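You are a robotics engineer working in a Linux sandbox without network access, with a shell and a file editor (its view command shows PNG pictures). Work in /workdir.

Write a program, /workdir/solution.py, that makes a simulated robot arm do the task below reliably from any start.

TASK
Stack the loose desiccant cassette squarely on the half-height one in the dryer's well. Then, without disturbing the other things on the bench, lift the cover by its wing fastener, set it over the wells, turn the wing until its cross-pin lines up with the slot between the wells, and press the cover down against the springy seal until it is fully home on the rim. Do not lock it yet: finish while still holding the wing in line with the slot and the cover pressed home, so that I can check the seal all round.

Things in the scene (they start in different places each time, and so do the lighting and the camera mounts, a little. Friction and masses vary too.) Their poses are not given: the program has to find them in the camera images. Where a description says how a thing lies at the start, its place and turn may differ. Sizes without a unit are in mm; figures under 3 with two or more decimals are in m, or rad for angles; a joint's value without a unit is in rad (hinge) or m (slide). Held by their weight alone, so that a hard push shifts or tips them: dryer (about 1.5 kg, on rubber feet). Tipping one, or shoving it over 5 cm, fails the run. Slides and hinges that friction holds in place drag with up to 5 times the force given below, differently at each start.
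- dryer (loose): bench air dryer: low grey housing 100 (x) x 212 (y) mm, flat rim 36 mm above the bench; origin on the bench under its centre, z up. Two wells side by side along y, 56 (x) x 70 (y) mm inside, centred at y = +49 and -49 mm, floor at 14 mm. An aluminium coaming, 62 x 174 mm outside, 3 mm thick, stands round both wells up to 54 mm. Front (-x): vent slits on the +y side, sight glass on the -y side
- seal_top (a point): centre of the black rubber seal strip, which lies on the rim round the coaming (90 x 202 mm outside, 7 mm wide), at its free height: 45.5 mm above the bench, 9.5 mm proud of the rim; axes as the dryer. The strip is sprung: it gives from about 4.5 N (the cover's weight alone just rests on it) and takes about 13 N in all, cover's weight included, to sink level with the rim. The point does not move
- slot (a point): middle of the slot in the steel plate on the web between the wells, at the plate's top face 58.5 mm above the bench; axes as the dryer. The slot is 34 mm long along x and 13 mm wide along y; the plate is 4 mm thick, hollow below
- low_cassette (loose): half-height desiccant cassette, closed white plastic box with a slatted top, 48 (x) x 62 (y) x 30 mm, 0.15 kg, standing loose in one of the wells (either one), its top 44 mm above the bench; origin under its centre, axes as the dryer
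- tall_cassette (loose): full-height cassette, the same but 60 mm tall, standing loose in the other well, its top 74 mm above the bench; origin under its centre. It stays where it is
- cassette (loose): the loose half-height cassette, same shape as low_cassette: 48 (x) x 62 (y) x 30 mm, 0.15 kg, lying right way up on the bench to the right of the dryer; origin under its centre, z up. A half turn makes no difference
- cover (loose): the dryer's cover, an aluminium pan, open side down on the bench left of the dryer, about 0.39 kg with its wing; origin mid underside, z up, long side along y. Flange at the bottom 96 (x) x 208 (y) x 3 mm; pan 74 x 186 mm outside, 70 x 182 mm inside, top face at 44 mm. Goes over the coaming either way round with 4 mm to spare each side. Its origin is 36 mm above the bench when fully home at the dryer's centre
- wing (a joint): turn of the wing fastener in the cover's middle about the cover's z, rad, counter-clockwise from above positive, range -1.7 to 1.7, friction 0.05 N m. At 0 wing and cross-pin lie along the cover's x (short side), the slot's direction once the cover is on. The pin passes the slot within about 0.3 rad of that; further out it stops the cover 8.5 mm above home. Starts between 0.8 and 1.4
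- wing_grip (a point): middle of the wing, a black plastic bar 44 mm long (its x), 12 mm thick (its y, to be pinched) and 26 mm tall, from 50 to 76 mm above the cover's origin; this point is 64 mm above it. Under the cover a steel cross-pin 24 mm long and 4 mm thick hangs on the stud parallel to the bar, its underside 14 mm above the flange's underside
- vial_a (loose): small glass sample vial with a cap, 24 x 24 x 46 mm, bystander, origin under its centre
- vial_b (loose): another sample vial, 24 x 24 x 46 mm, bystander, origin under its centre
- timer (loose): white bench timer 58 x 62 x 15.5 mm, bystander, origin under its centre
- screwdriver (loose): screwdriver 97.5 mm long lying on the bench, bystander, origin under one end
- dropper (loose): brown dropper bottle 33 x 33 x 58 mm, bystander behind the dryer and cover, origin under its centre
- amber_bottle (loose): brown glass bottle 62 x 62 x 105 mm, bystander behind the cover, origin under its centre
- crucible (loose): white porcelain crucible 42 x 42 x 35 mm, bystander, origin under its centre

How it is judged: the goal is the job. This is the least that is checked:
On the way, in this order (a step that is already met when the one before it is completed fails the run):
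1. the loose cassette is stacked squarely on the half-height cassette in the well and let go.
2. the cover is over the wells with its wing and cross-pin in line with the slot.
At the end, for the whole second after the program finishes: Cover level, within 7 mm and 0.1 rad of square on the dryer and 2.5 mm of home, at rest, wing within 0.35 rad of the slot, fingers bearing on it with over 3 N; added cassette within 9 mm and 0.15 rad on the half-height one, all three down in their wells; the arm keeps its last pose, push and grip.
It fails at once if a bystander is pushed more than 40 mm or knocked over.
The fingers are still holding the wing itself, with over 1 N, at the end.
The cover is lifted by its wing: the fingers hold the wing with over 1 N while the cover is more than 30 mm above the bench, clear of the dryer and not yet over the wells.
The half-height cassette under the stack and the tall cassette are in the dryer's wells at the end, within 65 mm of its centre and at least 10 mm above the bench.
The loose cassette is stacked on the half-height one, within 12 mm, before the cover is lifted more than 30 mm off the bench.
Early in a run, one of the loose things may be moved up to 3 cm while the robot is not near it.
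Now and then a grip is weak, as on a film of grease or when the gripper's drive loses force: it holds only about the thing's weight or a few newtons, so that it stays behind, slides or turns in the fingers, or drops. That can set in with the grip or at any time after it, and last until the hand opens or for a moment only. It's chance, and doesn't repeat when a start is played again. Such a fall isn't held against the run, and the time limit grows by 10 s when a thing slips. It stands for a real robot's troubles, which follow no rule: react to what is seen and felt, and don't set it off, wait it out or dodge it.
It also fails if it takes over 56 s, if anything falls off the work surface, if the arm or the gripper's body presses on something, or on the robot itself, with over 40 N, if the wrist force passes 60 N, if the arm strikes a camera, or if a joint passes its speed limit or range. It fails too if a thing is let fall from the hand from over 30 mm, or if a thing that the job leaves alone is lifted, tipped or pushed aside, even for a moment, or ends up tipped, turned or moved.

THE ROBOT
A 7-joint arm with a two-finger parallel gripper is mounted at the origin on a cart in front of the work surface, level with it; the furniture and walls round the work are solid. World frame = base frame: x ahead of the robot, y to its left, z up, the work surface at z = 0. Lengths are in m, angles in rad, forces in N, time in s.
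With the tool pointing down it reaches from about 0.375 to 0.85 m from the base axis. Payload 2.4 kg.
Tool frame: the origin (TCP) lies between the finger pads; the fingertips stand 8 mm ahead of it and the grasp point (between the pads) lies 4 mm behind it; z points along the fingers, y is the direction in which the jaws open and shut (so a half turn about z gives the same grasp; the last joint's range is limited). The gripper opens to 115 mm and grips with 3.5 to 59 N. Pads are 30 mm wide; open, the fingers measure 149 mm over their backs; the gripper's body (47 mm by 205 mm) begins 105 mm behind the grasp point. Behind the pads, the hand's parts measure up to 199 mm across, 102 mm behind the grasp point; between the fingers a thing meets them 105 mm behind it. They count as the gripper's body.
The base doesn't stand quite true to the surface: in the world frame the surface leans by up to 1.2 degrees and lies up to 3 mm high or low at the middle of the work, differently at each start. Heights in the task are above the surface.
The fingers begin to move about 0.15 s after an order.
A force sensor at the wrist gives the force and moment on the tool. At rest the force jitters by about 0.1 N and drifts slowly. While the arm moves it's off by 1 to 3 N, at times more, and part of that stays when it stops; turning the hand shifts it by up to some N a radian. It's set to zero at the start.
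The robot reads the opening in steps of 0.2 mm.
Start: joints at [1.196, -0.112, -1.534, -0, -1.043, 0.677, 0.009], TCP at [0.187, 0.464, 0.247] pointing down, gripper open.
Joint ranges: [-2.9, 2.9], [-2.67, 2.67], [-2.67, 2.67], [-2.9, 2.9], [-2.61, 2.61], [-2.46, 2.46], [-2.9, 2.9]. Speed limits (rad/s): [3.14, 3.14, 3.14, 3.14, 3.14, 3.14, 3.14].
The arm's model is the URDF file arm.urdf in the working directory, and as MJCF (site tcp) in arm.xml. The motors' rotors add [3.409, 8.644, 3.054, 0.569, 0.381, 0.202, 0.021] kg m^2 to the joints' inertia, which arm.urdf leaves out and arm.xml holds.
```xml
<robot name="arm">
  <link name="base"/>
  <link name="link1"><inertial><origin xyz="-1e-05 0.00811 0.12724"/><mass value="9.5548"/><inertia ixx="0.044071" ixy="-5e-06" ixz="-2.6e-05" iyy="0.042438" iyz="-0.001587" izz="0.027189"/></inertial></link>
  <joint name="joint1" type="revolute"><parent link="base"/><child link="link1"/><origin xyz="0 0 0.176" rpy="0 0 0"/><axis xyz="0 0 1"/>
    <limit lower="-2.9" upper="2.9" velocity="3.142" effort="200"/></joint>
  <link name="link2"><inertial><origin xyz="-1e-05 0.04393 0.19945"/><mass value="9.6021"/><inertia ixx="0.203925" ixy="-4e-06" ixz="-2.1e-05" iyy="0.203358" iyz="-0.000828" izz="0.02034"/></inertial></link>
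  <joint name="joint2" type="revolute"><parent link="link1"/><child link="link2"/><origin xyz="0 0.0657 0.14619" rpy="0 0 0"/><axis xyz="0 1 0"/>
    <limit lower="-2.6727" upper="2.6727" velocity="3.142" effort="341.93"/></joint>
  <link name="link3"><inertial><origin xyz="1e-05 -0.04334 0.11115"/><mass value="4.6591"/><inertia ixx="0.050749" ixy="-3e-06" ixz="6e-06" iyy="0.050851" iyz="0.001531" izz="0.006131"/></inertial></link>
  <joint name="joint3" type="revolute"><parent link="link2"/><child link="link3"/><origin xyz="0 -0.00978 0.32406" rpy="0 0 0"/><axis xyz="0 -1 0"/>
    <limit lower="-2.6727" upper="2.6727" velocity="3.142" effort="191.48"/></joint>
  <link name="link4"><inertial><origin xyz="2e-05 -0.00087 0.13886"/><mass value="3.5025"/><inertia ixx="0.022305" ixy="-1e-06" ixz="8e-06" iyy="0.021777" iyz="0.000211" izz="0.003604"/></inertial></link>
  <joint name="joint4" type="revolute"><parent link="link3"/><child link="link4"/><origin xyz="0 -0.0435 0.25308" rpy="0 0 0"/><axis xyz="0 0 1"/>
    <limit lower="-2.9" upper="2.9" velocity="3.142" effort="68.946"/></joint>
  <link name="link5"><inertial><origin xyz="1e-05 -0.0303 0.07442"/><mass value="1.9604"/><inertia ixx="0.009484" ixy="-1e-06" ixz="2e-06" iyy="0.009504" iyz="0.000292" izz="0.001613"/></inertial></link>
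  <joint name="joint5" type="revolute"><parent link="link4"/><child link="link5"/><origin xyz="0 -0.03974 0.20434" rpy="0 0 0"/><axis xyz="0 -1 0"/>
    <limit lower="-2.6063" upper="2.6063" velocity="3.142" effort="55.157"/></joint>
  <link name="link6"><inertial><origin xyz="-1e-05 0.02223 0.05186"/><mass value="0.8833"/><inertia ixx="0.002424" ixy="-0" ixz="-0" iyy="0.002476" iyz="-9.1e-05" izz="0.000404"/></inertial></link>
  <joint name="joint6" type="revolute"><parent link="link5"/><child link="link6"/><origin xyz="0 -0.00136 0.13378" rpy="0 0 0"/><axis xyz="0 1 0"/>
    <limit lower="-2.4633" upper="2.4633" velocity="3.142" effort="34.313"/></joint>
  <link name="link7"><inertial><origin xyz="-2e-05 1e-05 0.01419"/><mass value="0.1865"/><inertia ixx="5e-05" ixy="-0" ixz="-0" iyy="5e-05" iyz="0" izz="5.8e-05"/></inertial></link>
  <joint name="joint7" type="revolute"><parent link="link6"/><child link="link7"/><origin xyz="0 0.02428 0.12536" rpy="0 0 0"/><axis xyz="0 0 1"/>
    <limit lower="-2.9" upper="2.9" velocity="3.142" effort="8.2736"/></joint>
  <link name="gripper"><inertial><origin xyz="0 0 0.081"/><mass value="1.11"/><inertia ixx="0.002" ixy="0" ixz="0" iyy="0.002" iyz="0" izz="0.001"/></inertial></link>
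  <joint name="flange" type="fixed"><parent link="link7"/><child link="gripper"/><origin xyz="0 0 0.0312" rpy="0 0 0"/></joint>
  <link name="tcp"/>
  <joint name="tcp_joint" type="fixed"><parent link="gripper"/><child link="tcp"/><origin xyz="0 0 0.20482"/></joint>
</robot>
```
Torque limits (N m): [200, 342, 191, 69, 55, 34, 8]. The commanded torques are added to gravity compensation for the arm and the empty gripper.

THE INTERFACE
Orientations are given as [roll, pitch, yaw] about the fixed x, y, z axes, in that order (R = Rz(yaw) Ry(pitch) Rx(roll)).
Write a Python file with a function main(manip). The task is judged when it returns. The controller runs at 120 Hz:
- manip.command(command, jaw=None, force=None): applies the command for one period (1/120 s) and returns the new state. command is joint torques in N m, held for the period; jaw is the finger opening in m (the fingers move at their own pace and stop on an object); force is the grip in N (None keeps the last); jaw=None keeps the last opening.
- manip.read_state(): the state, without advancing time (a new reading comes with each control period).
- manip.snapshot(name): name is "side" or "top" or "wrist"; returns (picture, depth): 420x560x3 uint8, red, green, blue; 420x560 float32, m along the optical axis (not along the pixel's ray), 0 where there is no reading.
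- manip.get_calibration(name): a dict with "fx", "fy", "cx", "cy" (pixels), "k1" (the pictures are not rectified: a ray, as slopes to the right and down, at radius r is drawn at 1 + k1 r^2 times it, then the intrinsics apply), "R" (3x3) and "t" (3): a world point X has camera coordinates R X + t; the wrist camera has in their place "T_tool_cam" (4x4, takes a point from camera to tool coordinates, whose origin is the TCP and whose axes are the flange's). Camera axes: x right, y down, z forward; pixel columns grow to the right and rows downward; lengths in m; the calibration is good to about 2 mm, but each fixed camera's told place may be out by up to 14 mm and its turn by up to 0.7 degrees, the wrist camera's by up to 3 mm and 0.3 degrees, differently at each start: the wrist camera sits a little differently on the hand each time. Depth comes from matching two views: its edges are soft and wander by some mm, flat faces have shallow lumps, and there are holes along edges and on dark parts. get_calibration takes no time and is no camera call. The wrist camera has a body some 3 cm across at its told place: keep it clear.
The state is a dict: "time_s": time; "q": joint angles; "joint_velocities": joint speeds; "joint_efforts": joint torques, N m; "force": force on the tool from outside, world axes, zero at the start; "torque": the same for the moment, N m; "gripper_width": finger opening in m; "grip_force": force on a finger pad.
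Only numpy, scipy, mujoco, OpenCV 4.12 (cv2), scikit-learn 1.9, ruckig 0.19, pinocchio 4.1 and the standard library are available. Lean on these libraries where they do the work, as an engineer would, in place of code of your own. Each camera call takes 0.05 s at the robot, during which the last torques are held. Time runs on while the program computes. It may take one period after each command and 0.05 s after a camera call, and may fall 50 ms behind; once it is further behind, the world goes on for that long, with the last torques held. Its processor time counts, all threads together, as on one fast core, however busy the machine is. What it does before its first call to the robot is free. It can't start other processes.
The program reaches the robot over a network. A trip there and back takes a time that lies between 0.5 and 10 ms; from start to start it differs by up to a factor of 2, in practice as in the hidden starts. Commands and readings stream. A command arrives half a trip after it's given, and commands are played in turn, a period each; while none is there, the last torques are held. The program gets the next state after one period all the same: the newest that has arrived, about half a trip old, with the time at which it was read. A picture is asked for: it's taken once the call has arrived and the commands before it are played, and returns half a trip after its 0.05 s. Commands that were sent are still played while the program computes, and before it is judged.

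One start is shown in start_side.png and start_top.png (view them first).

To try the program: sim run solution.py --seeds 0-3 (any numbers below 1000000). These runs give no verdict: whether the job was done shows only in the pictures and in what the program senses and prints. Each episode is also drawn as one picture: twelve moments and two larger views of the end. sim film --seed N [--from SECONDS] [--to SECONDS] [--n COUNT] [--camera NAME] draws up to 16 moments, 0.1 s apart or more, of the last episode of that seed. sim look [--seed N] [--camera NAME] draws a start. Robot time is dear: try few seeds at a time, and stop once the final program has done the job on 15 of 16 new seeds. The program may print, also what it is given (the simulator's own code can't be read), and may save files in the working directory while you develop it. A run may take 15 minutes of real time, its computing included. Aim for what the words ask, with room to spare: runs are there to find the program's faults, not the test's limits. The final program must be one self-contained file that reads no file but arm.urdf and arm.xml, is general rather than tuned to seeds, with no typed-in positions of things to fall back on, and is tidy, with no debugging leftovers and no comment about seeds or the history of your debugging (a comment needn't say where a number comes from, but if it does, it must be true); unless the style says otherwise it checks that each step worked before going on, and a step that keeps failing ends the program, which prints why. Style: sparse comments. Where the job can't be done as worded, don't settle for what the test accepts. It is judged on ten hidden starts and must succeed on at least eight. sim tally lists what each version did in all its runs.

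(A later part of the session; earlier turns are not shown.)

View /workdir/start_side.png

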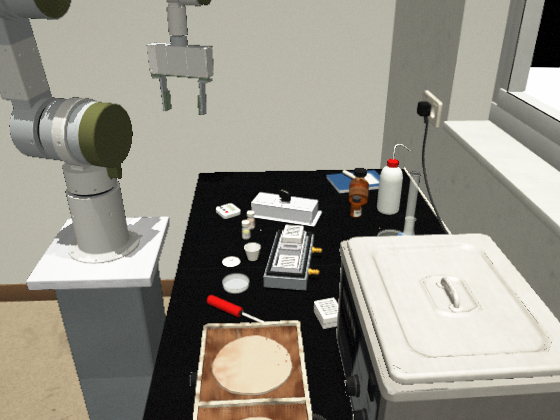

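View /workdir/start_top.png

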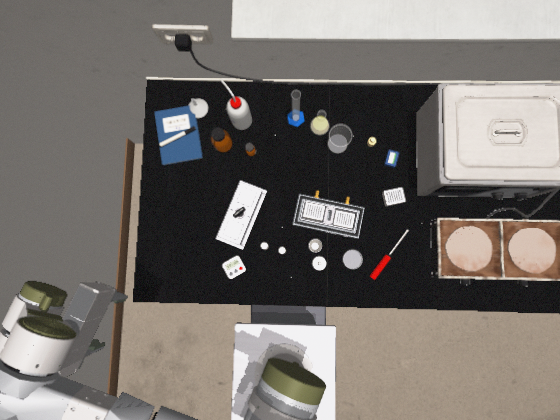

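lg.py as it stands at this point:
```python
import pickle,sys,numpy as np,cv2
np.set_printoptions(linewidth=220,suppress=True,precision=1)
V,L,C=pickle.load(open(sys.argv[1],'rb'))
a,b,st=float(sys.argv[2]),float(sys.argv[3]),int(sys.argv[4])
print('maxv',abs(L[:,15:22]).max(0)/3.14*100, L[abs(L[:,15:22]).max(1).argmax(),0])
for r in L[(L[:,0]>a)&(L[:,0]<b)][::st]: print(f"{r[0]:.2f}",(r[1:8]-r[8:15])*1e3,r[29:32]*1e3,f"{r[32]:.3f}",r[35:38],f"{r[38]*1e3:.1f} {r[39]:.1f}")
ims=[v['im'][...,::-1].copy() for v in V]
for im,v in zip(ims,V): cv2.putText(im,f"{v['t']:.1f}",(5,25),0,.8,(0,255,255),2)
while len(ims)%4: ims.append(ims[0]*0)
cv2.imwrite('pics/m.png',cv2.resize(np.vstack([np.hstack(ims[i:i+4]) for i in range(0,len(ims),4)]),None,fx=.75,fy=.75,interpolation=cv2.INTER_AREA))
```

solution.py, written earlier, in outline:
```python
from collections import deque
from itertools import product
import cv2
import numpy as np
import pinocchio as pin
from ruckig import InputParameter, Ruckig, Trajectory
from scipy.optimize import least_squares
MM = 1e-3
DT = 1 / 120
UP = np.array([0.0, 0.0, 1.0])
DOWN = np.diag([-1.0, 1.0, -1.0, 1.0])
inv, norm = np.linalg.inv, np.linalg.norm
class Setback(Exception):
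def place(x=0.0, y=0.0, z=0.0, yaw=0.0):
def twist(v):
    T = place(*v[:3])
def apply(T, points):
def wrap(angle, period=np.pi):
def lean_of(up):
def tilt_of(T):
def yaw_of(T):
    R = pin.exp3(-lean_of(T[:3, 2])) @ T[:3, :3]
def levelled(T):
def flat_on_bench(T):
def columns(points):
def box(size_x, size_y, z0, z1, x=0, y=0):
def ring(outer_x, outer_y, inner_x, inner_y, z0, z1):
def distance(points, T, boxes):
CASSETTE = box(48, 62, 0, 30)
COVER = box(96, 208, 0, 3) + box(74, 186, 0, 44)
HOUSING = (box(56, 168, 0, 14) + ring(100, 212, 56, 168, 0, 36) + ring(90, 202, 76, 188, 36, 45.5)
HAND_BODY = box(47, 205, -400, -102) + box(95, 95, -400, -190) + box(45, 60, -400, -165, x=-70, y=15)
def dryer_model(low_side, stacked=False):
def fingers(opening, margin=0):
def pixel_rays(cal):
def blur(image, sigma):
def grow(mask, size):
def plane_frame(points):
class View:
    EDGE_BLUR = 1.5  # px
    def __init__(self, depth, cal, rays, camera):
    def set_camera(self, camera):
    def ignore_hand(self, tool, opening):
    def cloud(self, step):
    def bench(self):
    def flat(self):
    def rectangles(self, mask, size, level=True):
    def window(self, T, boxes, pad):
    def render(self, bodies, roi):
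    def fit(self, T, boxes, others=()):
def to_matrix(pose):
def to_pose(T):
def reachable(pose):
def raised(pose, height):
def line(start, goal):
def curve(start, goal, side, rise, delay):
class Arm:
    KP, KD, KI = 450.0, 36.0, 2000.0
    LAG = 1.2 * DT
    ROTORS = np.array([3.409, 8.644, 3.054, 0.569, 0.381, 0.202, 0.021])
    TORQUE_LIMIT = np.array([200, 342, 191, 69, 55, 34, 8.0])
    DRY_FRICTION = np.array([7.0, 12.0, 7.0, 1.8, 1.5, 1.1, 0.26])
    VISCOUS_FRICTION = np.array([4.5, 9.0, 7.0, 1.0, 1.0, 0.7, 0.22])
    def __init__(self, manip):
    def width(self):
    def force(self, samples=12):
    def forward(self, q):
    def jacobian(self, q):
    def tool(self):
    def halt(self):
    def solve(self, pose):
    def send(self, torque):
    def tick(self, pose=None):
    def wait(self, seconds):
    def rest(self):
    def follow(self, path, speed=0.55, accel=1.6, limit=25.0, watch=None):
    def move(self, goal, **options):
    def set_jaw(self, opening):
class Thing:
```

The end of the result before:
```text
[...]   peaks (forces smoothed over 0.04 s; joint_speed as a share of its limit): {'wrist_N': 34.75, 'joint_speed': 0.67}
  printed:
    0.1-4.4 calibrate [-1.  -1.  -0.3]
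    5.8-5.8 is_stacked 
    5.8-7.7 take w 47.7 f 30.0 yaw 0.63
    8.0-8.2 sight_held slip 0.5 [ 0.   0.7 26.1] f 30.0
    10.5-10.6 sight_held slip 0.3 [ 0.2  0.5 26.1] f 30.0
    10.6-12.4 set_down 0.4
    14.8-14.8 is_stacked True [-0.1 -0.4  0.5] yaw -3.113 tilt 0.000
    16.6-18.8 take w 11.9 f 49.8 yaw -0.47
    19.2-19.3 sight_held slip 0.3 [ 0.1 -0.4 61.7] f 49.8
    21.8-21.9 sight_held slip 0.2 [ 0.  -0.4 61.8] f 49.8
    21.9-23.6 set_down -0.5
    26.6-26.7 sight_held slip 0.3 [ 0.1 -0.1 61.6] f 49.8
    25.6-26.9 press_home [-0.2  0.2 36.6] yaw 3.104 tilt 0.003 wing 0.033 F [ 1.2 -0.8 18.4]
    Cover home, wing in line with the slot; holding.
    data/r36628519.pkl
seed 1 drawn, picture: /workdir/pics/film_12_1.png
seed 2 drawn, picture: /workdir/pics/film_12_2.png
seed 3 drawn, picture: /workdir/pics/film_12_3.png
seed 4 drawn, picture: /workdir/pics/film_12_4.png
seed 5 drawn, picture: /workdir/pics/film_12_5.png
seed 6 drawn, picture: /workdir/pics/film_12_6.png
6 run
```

```bash
cd /workdir; python lg.py data/r36243197.pkl 0 0 5; cp pics/m.png pics/m1.png; python lg.py data/r36470583.pkl 6.6 8.3 4; cp pics/m.png pics/m2.png;  python lg.py data/r36425402.pkl 27.6 28.3 4
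```

View /workdir/pics/m1.png

View /workdir/pics/m2.png

View /workdir/pics/m.png

```text
maxv [35.2 23.7 19.1  1.1 10.7  5.6 65.2] 3.0
maxv [42.1 34.6 32.1  1.6 18.1 17.7 65.3] 23.9167
6.61 [ 1.2  1.7 -0.9 -0.4  4.4 -1.2  1.1] [ 361.1 -212.    41. ] -0.991 [ 0.  -0.6  1.1] 78.0 0.0
6.64 [ 1.2  1.2 -0.1 -0.4  4.9 -1.3  1. ] [ 361.1 -212.    37.7] -0.991 [-0.8  0.2  0. ] 78.0 0.0
6.67 [ 1.   1.3 -0.2 -0.4  4.8 -1.2  1.1] [ 361.1 -212.    34.3] -0.991 [-0.9  0.2  0. ] 78.0 0.0
6.71 [ 0.7  1.6 -0.9 -0.4  4.1 -0.9  1. ] [ 361.1 -212.    31. ] -0.991 [-0.5 -0.2  0.4] 78.0 0.0
6.74 [ 0.7  1.9 -1.5 -0.3  3.3 -0.6  1. ] [ 361.1 -212.    27.7] -0.991 [ 0.6 -0.6  1. ] 78.0 0.0
6.78 [ 0.8  1.9 -1.5 -0.2  2.7 -0.6  1. ] [ 361.1 -212.    24.3] -0.991 [ 0.7 -0.6  1. ] 78.0 0.0
6.81 [ 0.8  1.8 -1.2 -0.2  2.4 -0.8  1. ] [ 361.1 -212.    21. ] -0.991 [ 0.1 -0.9  0.5] 78.0 0.0
6.84 [ 0.7  1.5 -0.8 -0.2  2.3 -1.1  1. ] [ 361.1 -212.    17.7] -0.991 [-0.5 -0.6 -0.6] 78.0 0.0
6.88 [ 0.7  1.1 -0.5 -0.3  2.  -1.   1. ] [ 361.1 -212.    14.7] -0.991 [-0.5 -0.8 -0.6] 78.0 0.0
6.91 [ 0.7  0.4 -0.  -0.3  1.4 -0.7  1. ] [ 361.1 -212.    12.6] -0.991 [ 0.2 -0.9 -0.8] 78.0 0.0
6.94 [ 0.9 -0.2  0.3 -0.2  0.9 -0.4  1. ] [ 361.1 -212.    11.6] -0.991 [-0.5 -0.7 -1.1] 78.0 0.0
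6.97 [ 0.9 -0.2  0.  -0.2  0.8 -0.6  1. ] [ 361.1 -212.    11.3] -0.991 [-0.6 -0.5 -0.7] 78.0 0.0
7.01 [ 0.7  0.5 -0.8 -0.1  0.7 -0.6  1. ] [ 361.1 -212.    11.3] -0.991 [-0.1 -0.8  0.6] 78.0 0.0
7.04 [ 0.7  0.8 -1.4 -0.   0.2 -0.1  1. ] [ 361.1 -212.    11.3] -0.991 [ 0.6 -1.7  1.1] 78.0 0.0
7.08 [ 0.7  0.7 -1.4 -0.   0.2 -0.1  1. ] [ 361.1 -212.    11.3] -0.991 [ 0.5 -1.5  1. ] 78.0 0.0
7.11 [ 0.8  0.5 -0.8 -0.1  0.7 -0.6  1. ] [ 361.1 -212.    11.3] -0.991 [-0.2 -0.6  0.2] 78.0 0.0
7.14 [ 0.8  0.3 -0.4 -0.2  0.9 -0.7  1. ] [ 361.1 -212.    11.3] -0.991 [-0.7 -0.5 -0.3] 78.0 0.0
7.17 [ 0.7  0.4 -0.6 -0.1  0.7 -0.5  1. ] [ 361.1 -212.    11.3] -0.991 [-0.6 -1.   0. ] 77.0 0.0
7.21 [ 0.7  0.5 -1.  -0.1  0.5 -0.3  1. ] [ 361.1 -212.    11.3] -0.991 [ 0.1 -0.9  0.6] 74.6 0.0
7.24 [ 0.7  0.6 -1.1 -0.1  0.4 -0.3  1. ] [ 361.1 -212.    11.3] -0.991 [ 0.3 -1.1  0.6] 71.3 0.0
7.28 [ 0.7  0.6 -0.9 -0.1  0.5 -0.4  1. ] [ 361.1 -212.    11.3] -0.991 [-0.2 -0.9  0.3] 67.5 0.0
7.31 [ 0.7  0.4 -0.7 -0.1  0.7 -0.5  1. ] [ 361.1 -212.    11.3] -0.991 [-0.5 -1.   0.1] 63.6 0.0
7.34 [ 0.8  0.4 -0.7 -0.2  0.7 -0.5  1. ] [ 361.1 -212.    11.3] -0.991 [-0.8 -0.6  0.1] 59.6 2.0
7.38 [ 0.5  0.4 -0.7 -0.6  0.5 -0.3  0.9] [ 361.1 -212.    11.3] -0.991 [ 0.5 -0.  -0.4] 58.4 30.0
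7.41 [ 0.6  0.4 -0.7 -0.6  0.5 -0.3  1. ] [ 361.1 -212.    11.3] -0.991 [ 0.9  0.4 -0.9] 58.4 30.0
7.44 [ 0.6  0.4 -0.7 -0.7  0.5 -0.3  1. ] [ 361.1 -212.    11.3] -0.991 [ 0.9  0.4 -0.9] 58.4 30.0
7.47 [ 0.5  0.4 -0.7 -0.6  0.5 -0.3  1. ] [ 361.1 -212.    11.3] -0.991 [ 0.8  0.3 -1.2] 58.4 30.0
7.51 [ 0.6  0.4 -0.7 -0.7  0.5 -0.3  1. ] [ 361.1 -212.    11.3] -0.991 [ 0.8  0.3 -1.2] 58.4 30.0
7.54 [ 0.6  0.2 -0.6 -0.7  0.4 -0.2  1. ] [ 361.1 -212.    11.4] -0.991 [ 0.9  0.3 -1. ] 58.4 30.0
7.58 [ 0.5 -0.5 -0.2 -0.7 -0.2  0.3  1. ] [ 361.1 -212.    11.9] -0.991 [ 0.8  0.3 -1.4] 58.4 30.0
7.61 [ 0.5 -1.8  1.  -0.7 -1.6  1.8  1. ] [ 361.1 -212.    13. ] -0.991 [ 1.3  0.2 -6. ] 58.4 30.0
7.64 [ 0.5 -3.1  3.6 -0.7 -3.6  4.8  1. ] [ 361.1 -212.    14.8] -0.991 [  3.  -1. -20.] 58.4 30.0
7.67 [-0.   0.5  0.4  0.   0.1  0.3 -0. ] [ 361.3 -212.1   12. ] -0.991 [  5.   -2.4 -36.5] 58.4 30.0
7.71 [-0.1  0.8  0.7  0.1 -0.   0.5 -0.1] [ 361.3 -212.1   12. ] -0.991 [  4.5  -2.5 -31. ] 58.4 30.0
7.74 [ 0.1  0.2  0.2 -0.1  0.   0.2  0. ] [ 361.3 -212.1   12. ] -0.991 [  4.5  -1.8 -28.4] 58.4 30.0
7.78 [ 0.   0.3  0.3 -0.   0.   0.3  0. ] [ 361.3 -212.1   12. ] -0.991 [  4.5  -2.1 -29.3] 58.4 30.0
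7.81 [-0.   0.4  0.3  0.   0.   0.3 -0. ] [ 361.3 -212.1   12. ] -0.991 [  4.3  -2.2 -29.6] 58.4 30.0
7.84 [ 0.1  0.5 -0.2 -0.1  0.3 -0.8 -0.1] [ 361.3 -212.1   12. ] -0.991 [ 1.8 -1.8 -3.9] 59.4 0.5
7.88 [ 0.2  2.1 -2.8  0.8  2.2 -3.7  0. ] [ 361.3 -212.1   12. ] -0.991 [-3.8 -0.   2.3] 61.8 0.0
7.91 [ 0.2  2.8 -4.   0.9 -0.4 -1.   0.1] [ 361.3 -212.1   12. ] -0.991 [ 1.8 -2.8  2.7] 65.1 0.0
7.94 [ 0.   1.8 -3.8  0.6 -0.7 -0.7  0. ] [ 361.3 -212.1   12. ] -0.991 [ 2.2 -1.9  2.4] 68.5 0.0
7.97 [ 0.1  0.6 -1.4  0.6  1.  -2.3  0. ] [ 361.3 -212.1   12. ] -0.991 [-1.5 -0.3  0.2] 70.5 0.0
8.01 [ 0.3 -0.2  0.9  0.4  1.9 -2.9  0. ] [ 361.3 -212.1   12. ] -0.991 [-2.2 -0.  -1.4] 71.5 0.0
8.04 [ 0.2 -0.2  0.7  0.4  1.8 -2.9  0. ] [ 361.3 -212.1   12. ] -0.991 [-1.9  0.2 -0.8] 71.9 0.0
8.07 [ 0.1  0.4 -0.8  0.6  0.6 -1.9  0. ] [ 361.3 -212.1   12. ] -0.991 [ 0.7 -1.4  1. ] 72.3 0.0
8.11 [ 0.1  0.9 -1.8  0.7 -0.1 -1.4  0. ] [ 361.3 -212.1   12. ] -0.991 [ 1.3 -2.   1.9] 72.3 0.0
8.14 [ 0.1  0.8 -1.5  0.7  0.3 -1.7  0. ] [ 361.3 -212.1   12. ] -0.991 [ 0.2 -1.5  1.2] 72.3 0.0
8.18 [ 0.1 -0.3 -0.1  0.5  0.5 -1.8  0. ] [ 361.3 -212.1   12.4] -0.991 [-0.7 -0.9 -0.3] 72.5 0.0
8.21 [ 0.2 -2.1  1.5  0.4 -0.6 -0.5  0. ] [ 361.3 -212.1   13.6] -0.991 [-1.  -0.8 -1.3] 72.5 0.0
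8.24 [ 0.2 -3.8  3.2  0.3 -2.4  2.2  0.1] [ 361.3 -212.1   16.2] -0.991 [-0.5 -0.9 -2.2] 72.5 0.0
8.28 [ 0.  -4.9  4.3  0.1 -3.7  4.3  0.1] [ 361.3 -212.1   20.4] -0.991 [-1.1 -0.1 -2.1] 72.5 0.0
maxv [39.7 29.9 27.3  1.2 12.4 17.8 65.2] 3.125
27.61 [ 0.2  0.7 -1.1 -0.1  0.5 -1.6 -2.8] [ 566.7 -114.9   97.4] -0.204 [-0.8  2.8 19.9] 11.9 50.0
27.64 [ 0.2  1.1 -1.7 -0.1  0.7 -2.4 -2.8] [ 566.7 -114.9   96.9] -0.204 [-0.8  2.9 15.4] 11.9 50.0
27.68 [-0.  -0.  -0.1  0.   0.  -0.   0. ] [ 566.6 -115.    98.4] -0.207 [-0.9  3.  17.5] 11.9 50.0
27.71 [-0.  0. -0.  0.  0. -0.  0.] [ 566.6 -115.    98.4] -0.207 [-0.7  2.9 17.7] 11.9 50.0
27.74 [ 0. -0. -0. -0.  0. -0.  0.] [ 566.6 -115.    98.4] -0.207 [-0.8  3.1 17.7] 11.9 50.0
27.77 [-0. -0. -0. -0.  0. -0.  0.] [ 566.6 -115.    98.4] -0.207 [-0.9  3.  17.6] 11.9 50.0
27.81 [-0. -0. -0.  0.  0. -0.  0.] [ 566.6 -115.    98.4] -0.207 [-0.8  3.  17.6] 11.9 50.0
27.84 [-0. -0. -0.  0.  0. -0.  0.] [ 566.6 -115.    98.4] -0.207 [-0.9  3.  17.8] 11.9 50.0
27.88 [-0. -0. -0. -0.  0. -0.  0.] [ 566.6 -115.    98.4] -0.207 [-0.8  3.  17.7] 11.9 50.0
27.91 [-0. -0. -0.  0.  0.  0.  0.] [ 566.6 -115.    98.4] -0.207 [-0.8  3.1 17.6] 11.9 50.0
27.94 [-0.  -0.  -0.1  0.   0.  -0.   0. ] [ 566.6 -115.    98.4] -0.207 [-0.8  3.  17.6] 11.9 50.0
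28.02 [ 0. -0. -0. -0.  0. -0.  0.] [ 566.6 -115.    98.4] -0.207 [-0.8  3.1 17.6] 11.9 50.0
28.06 [ 0. -0. -0.  0.  0. -0.  0.] [ 566.6 -115.    98.4] -0.207 [-0.8  3.  17.7] 11.9 50.0
28.09 [-0. -0. -0.  0.  0. -0.  0.] [ 566.6 -115.    98.4] -0.207 [-0.9  3.1 17.7] 11.9 50.0
```

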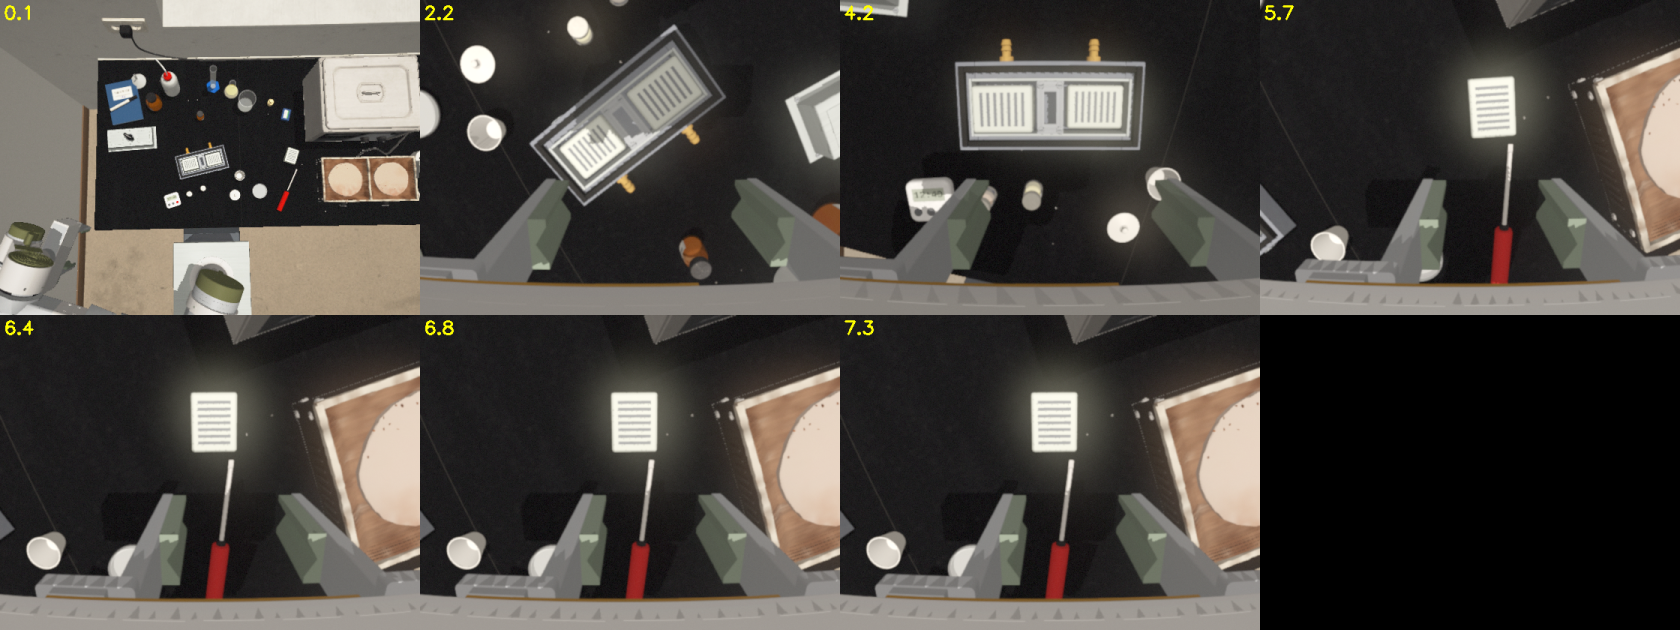

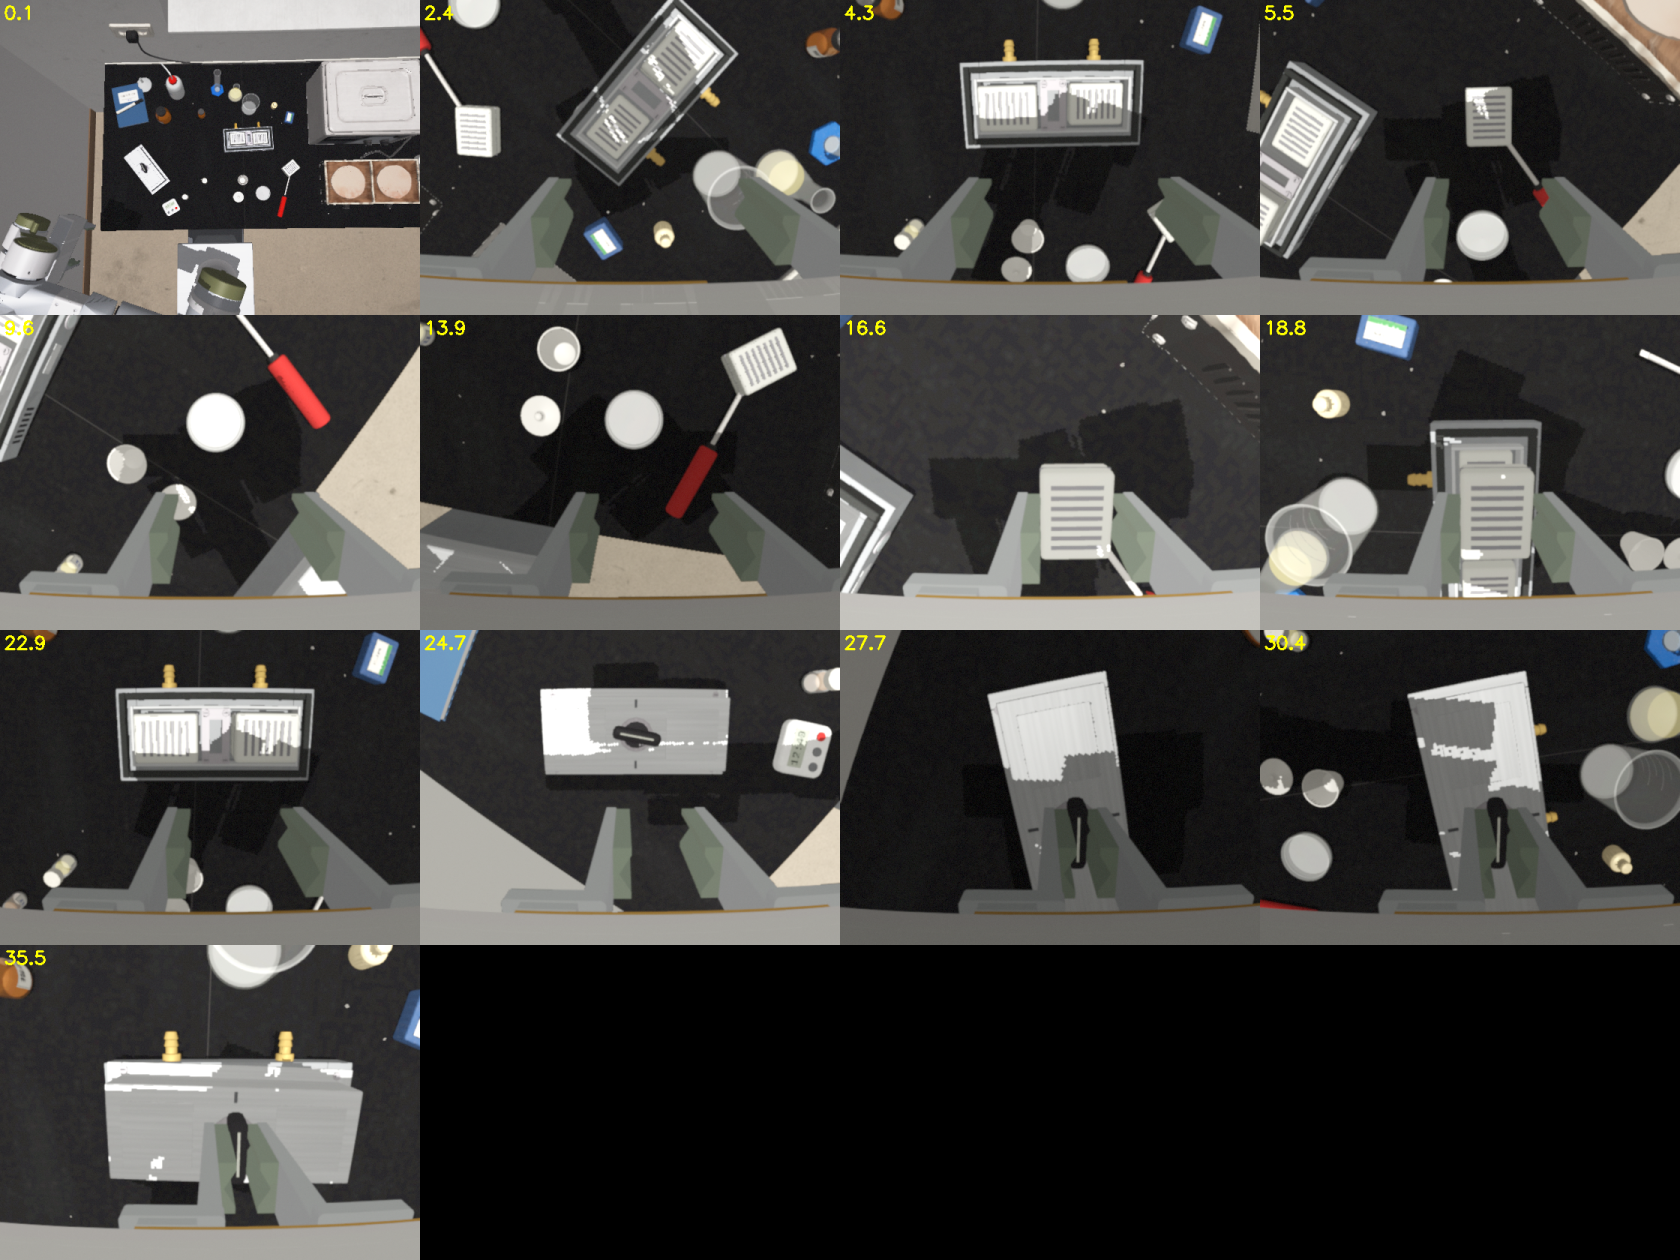

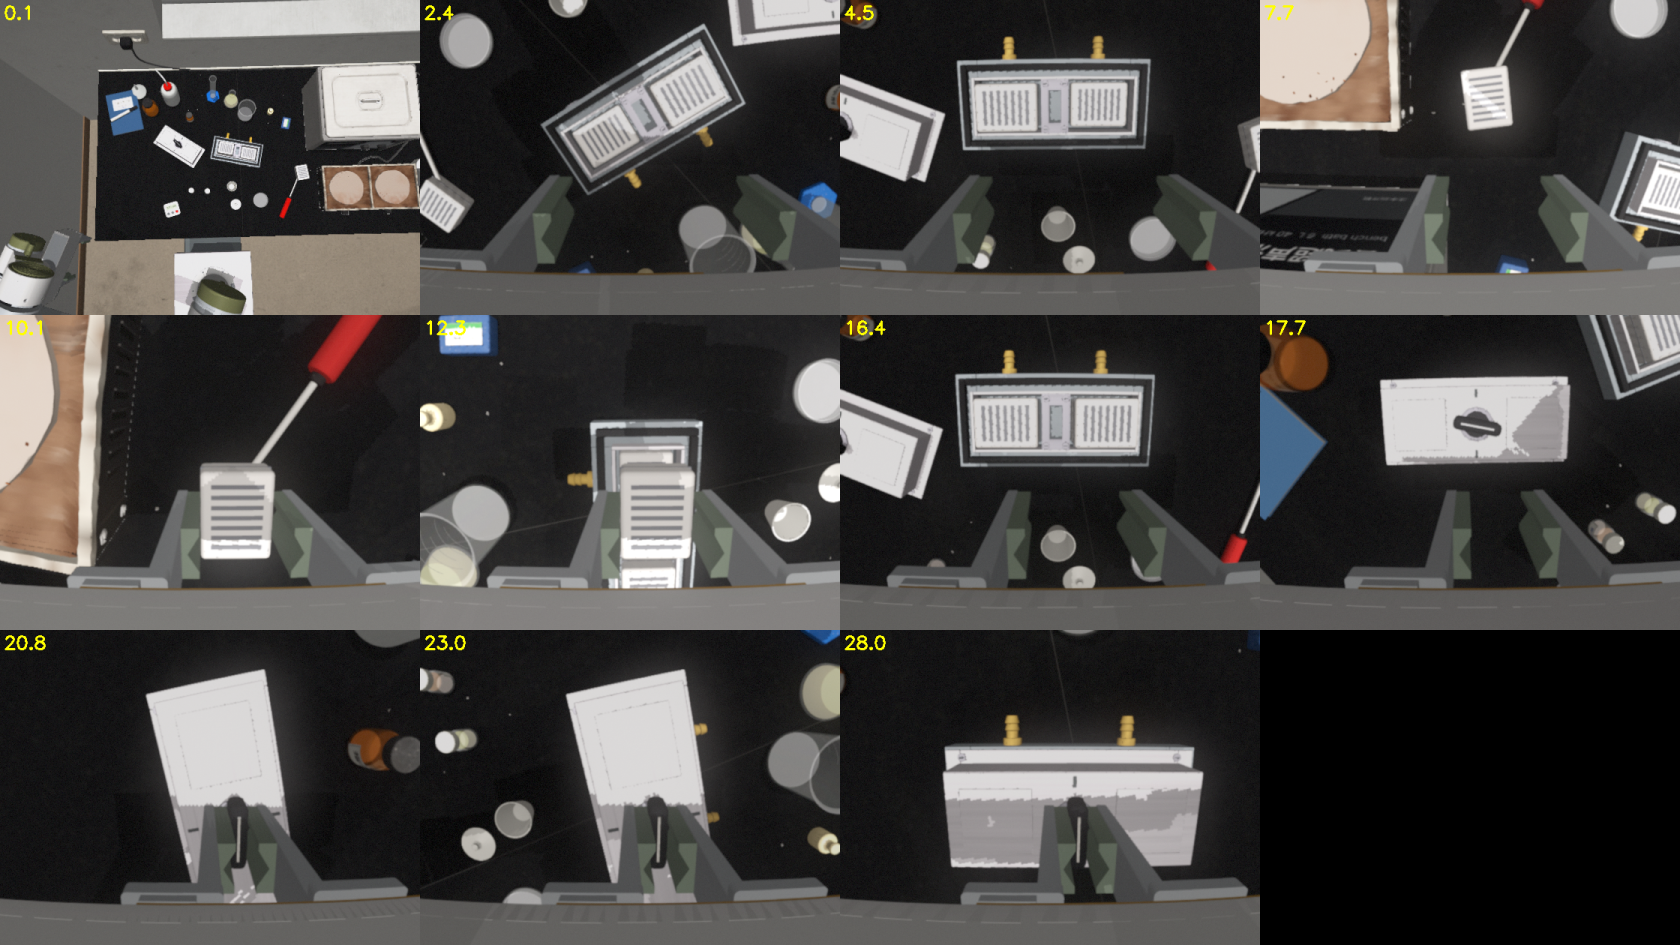

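```bash
cd /workdir; python - <<'E'
import pickle,glob
from solution import *
np.set_printoptions(linewidth=220,suppress=True,precision=1)
V,L,C=pickle.load(open('data/r36243197.pkl','rb'))
def mk(v):
    w=View(v['dep'],v['cal'],pixel_rays(v['cal']),v['tool']@v['mount']); w.ignore_hand(v['tool'],v['w']); return w
v=V[-1]; w=mk(v)
j=Job.__new__(Job); j.clutter=C; th=Thing('c',CASSETTE,(48,62),30); th.pose=v['cas']; print(th.pose[:3,3],yaw_of(th.pose))
P=j.surroundings(w,th)
for q in range(2):
    T=th.pose@place(z=.025,yaw=q*np.pi/2)@DOWN
    for b in [[x] for x in HAND_BODY]+[fingers(.078 if q==0 else .064)]:
        d=distance(P,T,b); print(q,d.min()*1e3,P[d.argmin()]*1e3,d.argmin()>=len(P)-(C[:,2]>.1).sum())
im=np.zeros((800,1400,3),'u1')
for pts,r in ((C,3),(w.cloud(2),0)):
  for p in pts:
    if p[2]>.006: cv2.circle(im,(int(700-p[1]*1000),int(1000-p[0]*1000)),r,cv2.applyColorMap(np.uint8([[min(p[2]*1000,255)]]),cv2.COLORMAP_TURBO)[0,0].tolist() if r else (255,255,255),-1)
cv2.imwrite('pics/m.png',im)
E
```

View /workdir/pics/m.png

```text
[ 0.5 -0.4  0. ] 1.2234367802124224
0 -7.469517741920013 [ 576.  -412.4  240. ] True
0 36.76779299975064 [ 571.3 -411.8  209.6] True
0 94.36442280611925 [ 571.3 -411.8  209.6] True
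0 4.5432919147889885 [ 438.3 -365.5   14.8] False
1 32.88901325774575 [ 466.6 -453.    94.2] False
1 36.767792999750526 [ 571.3 -411.8  209.6] True
1 115.00121552067907 [ 445.5 -454.2   92.8] False
1 32.05794424783535 [ 449.  -372.2   11.1] False
```

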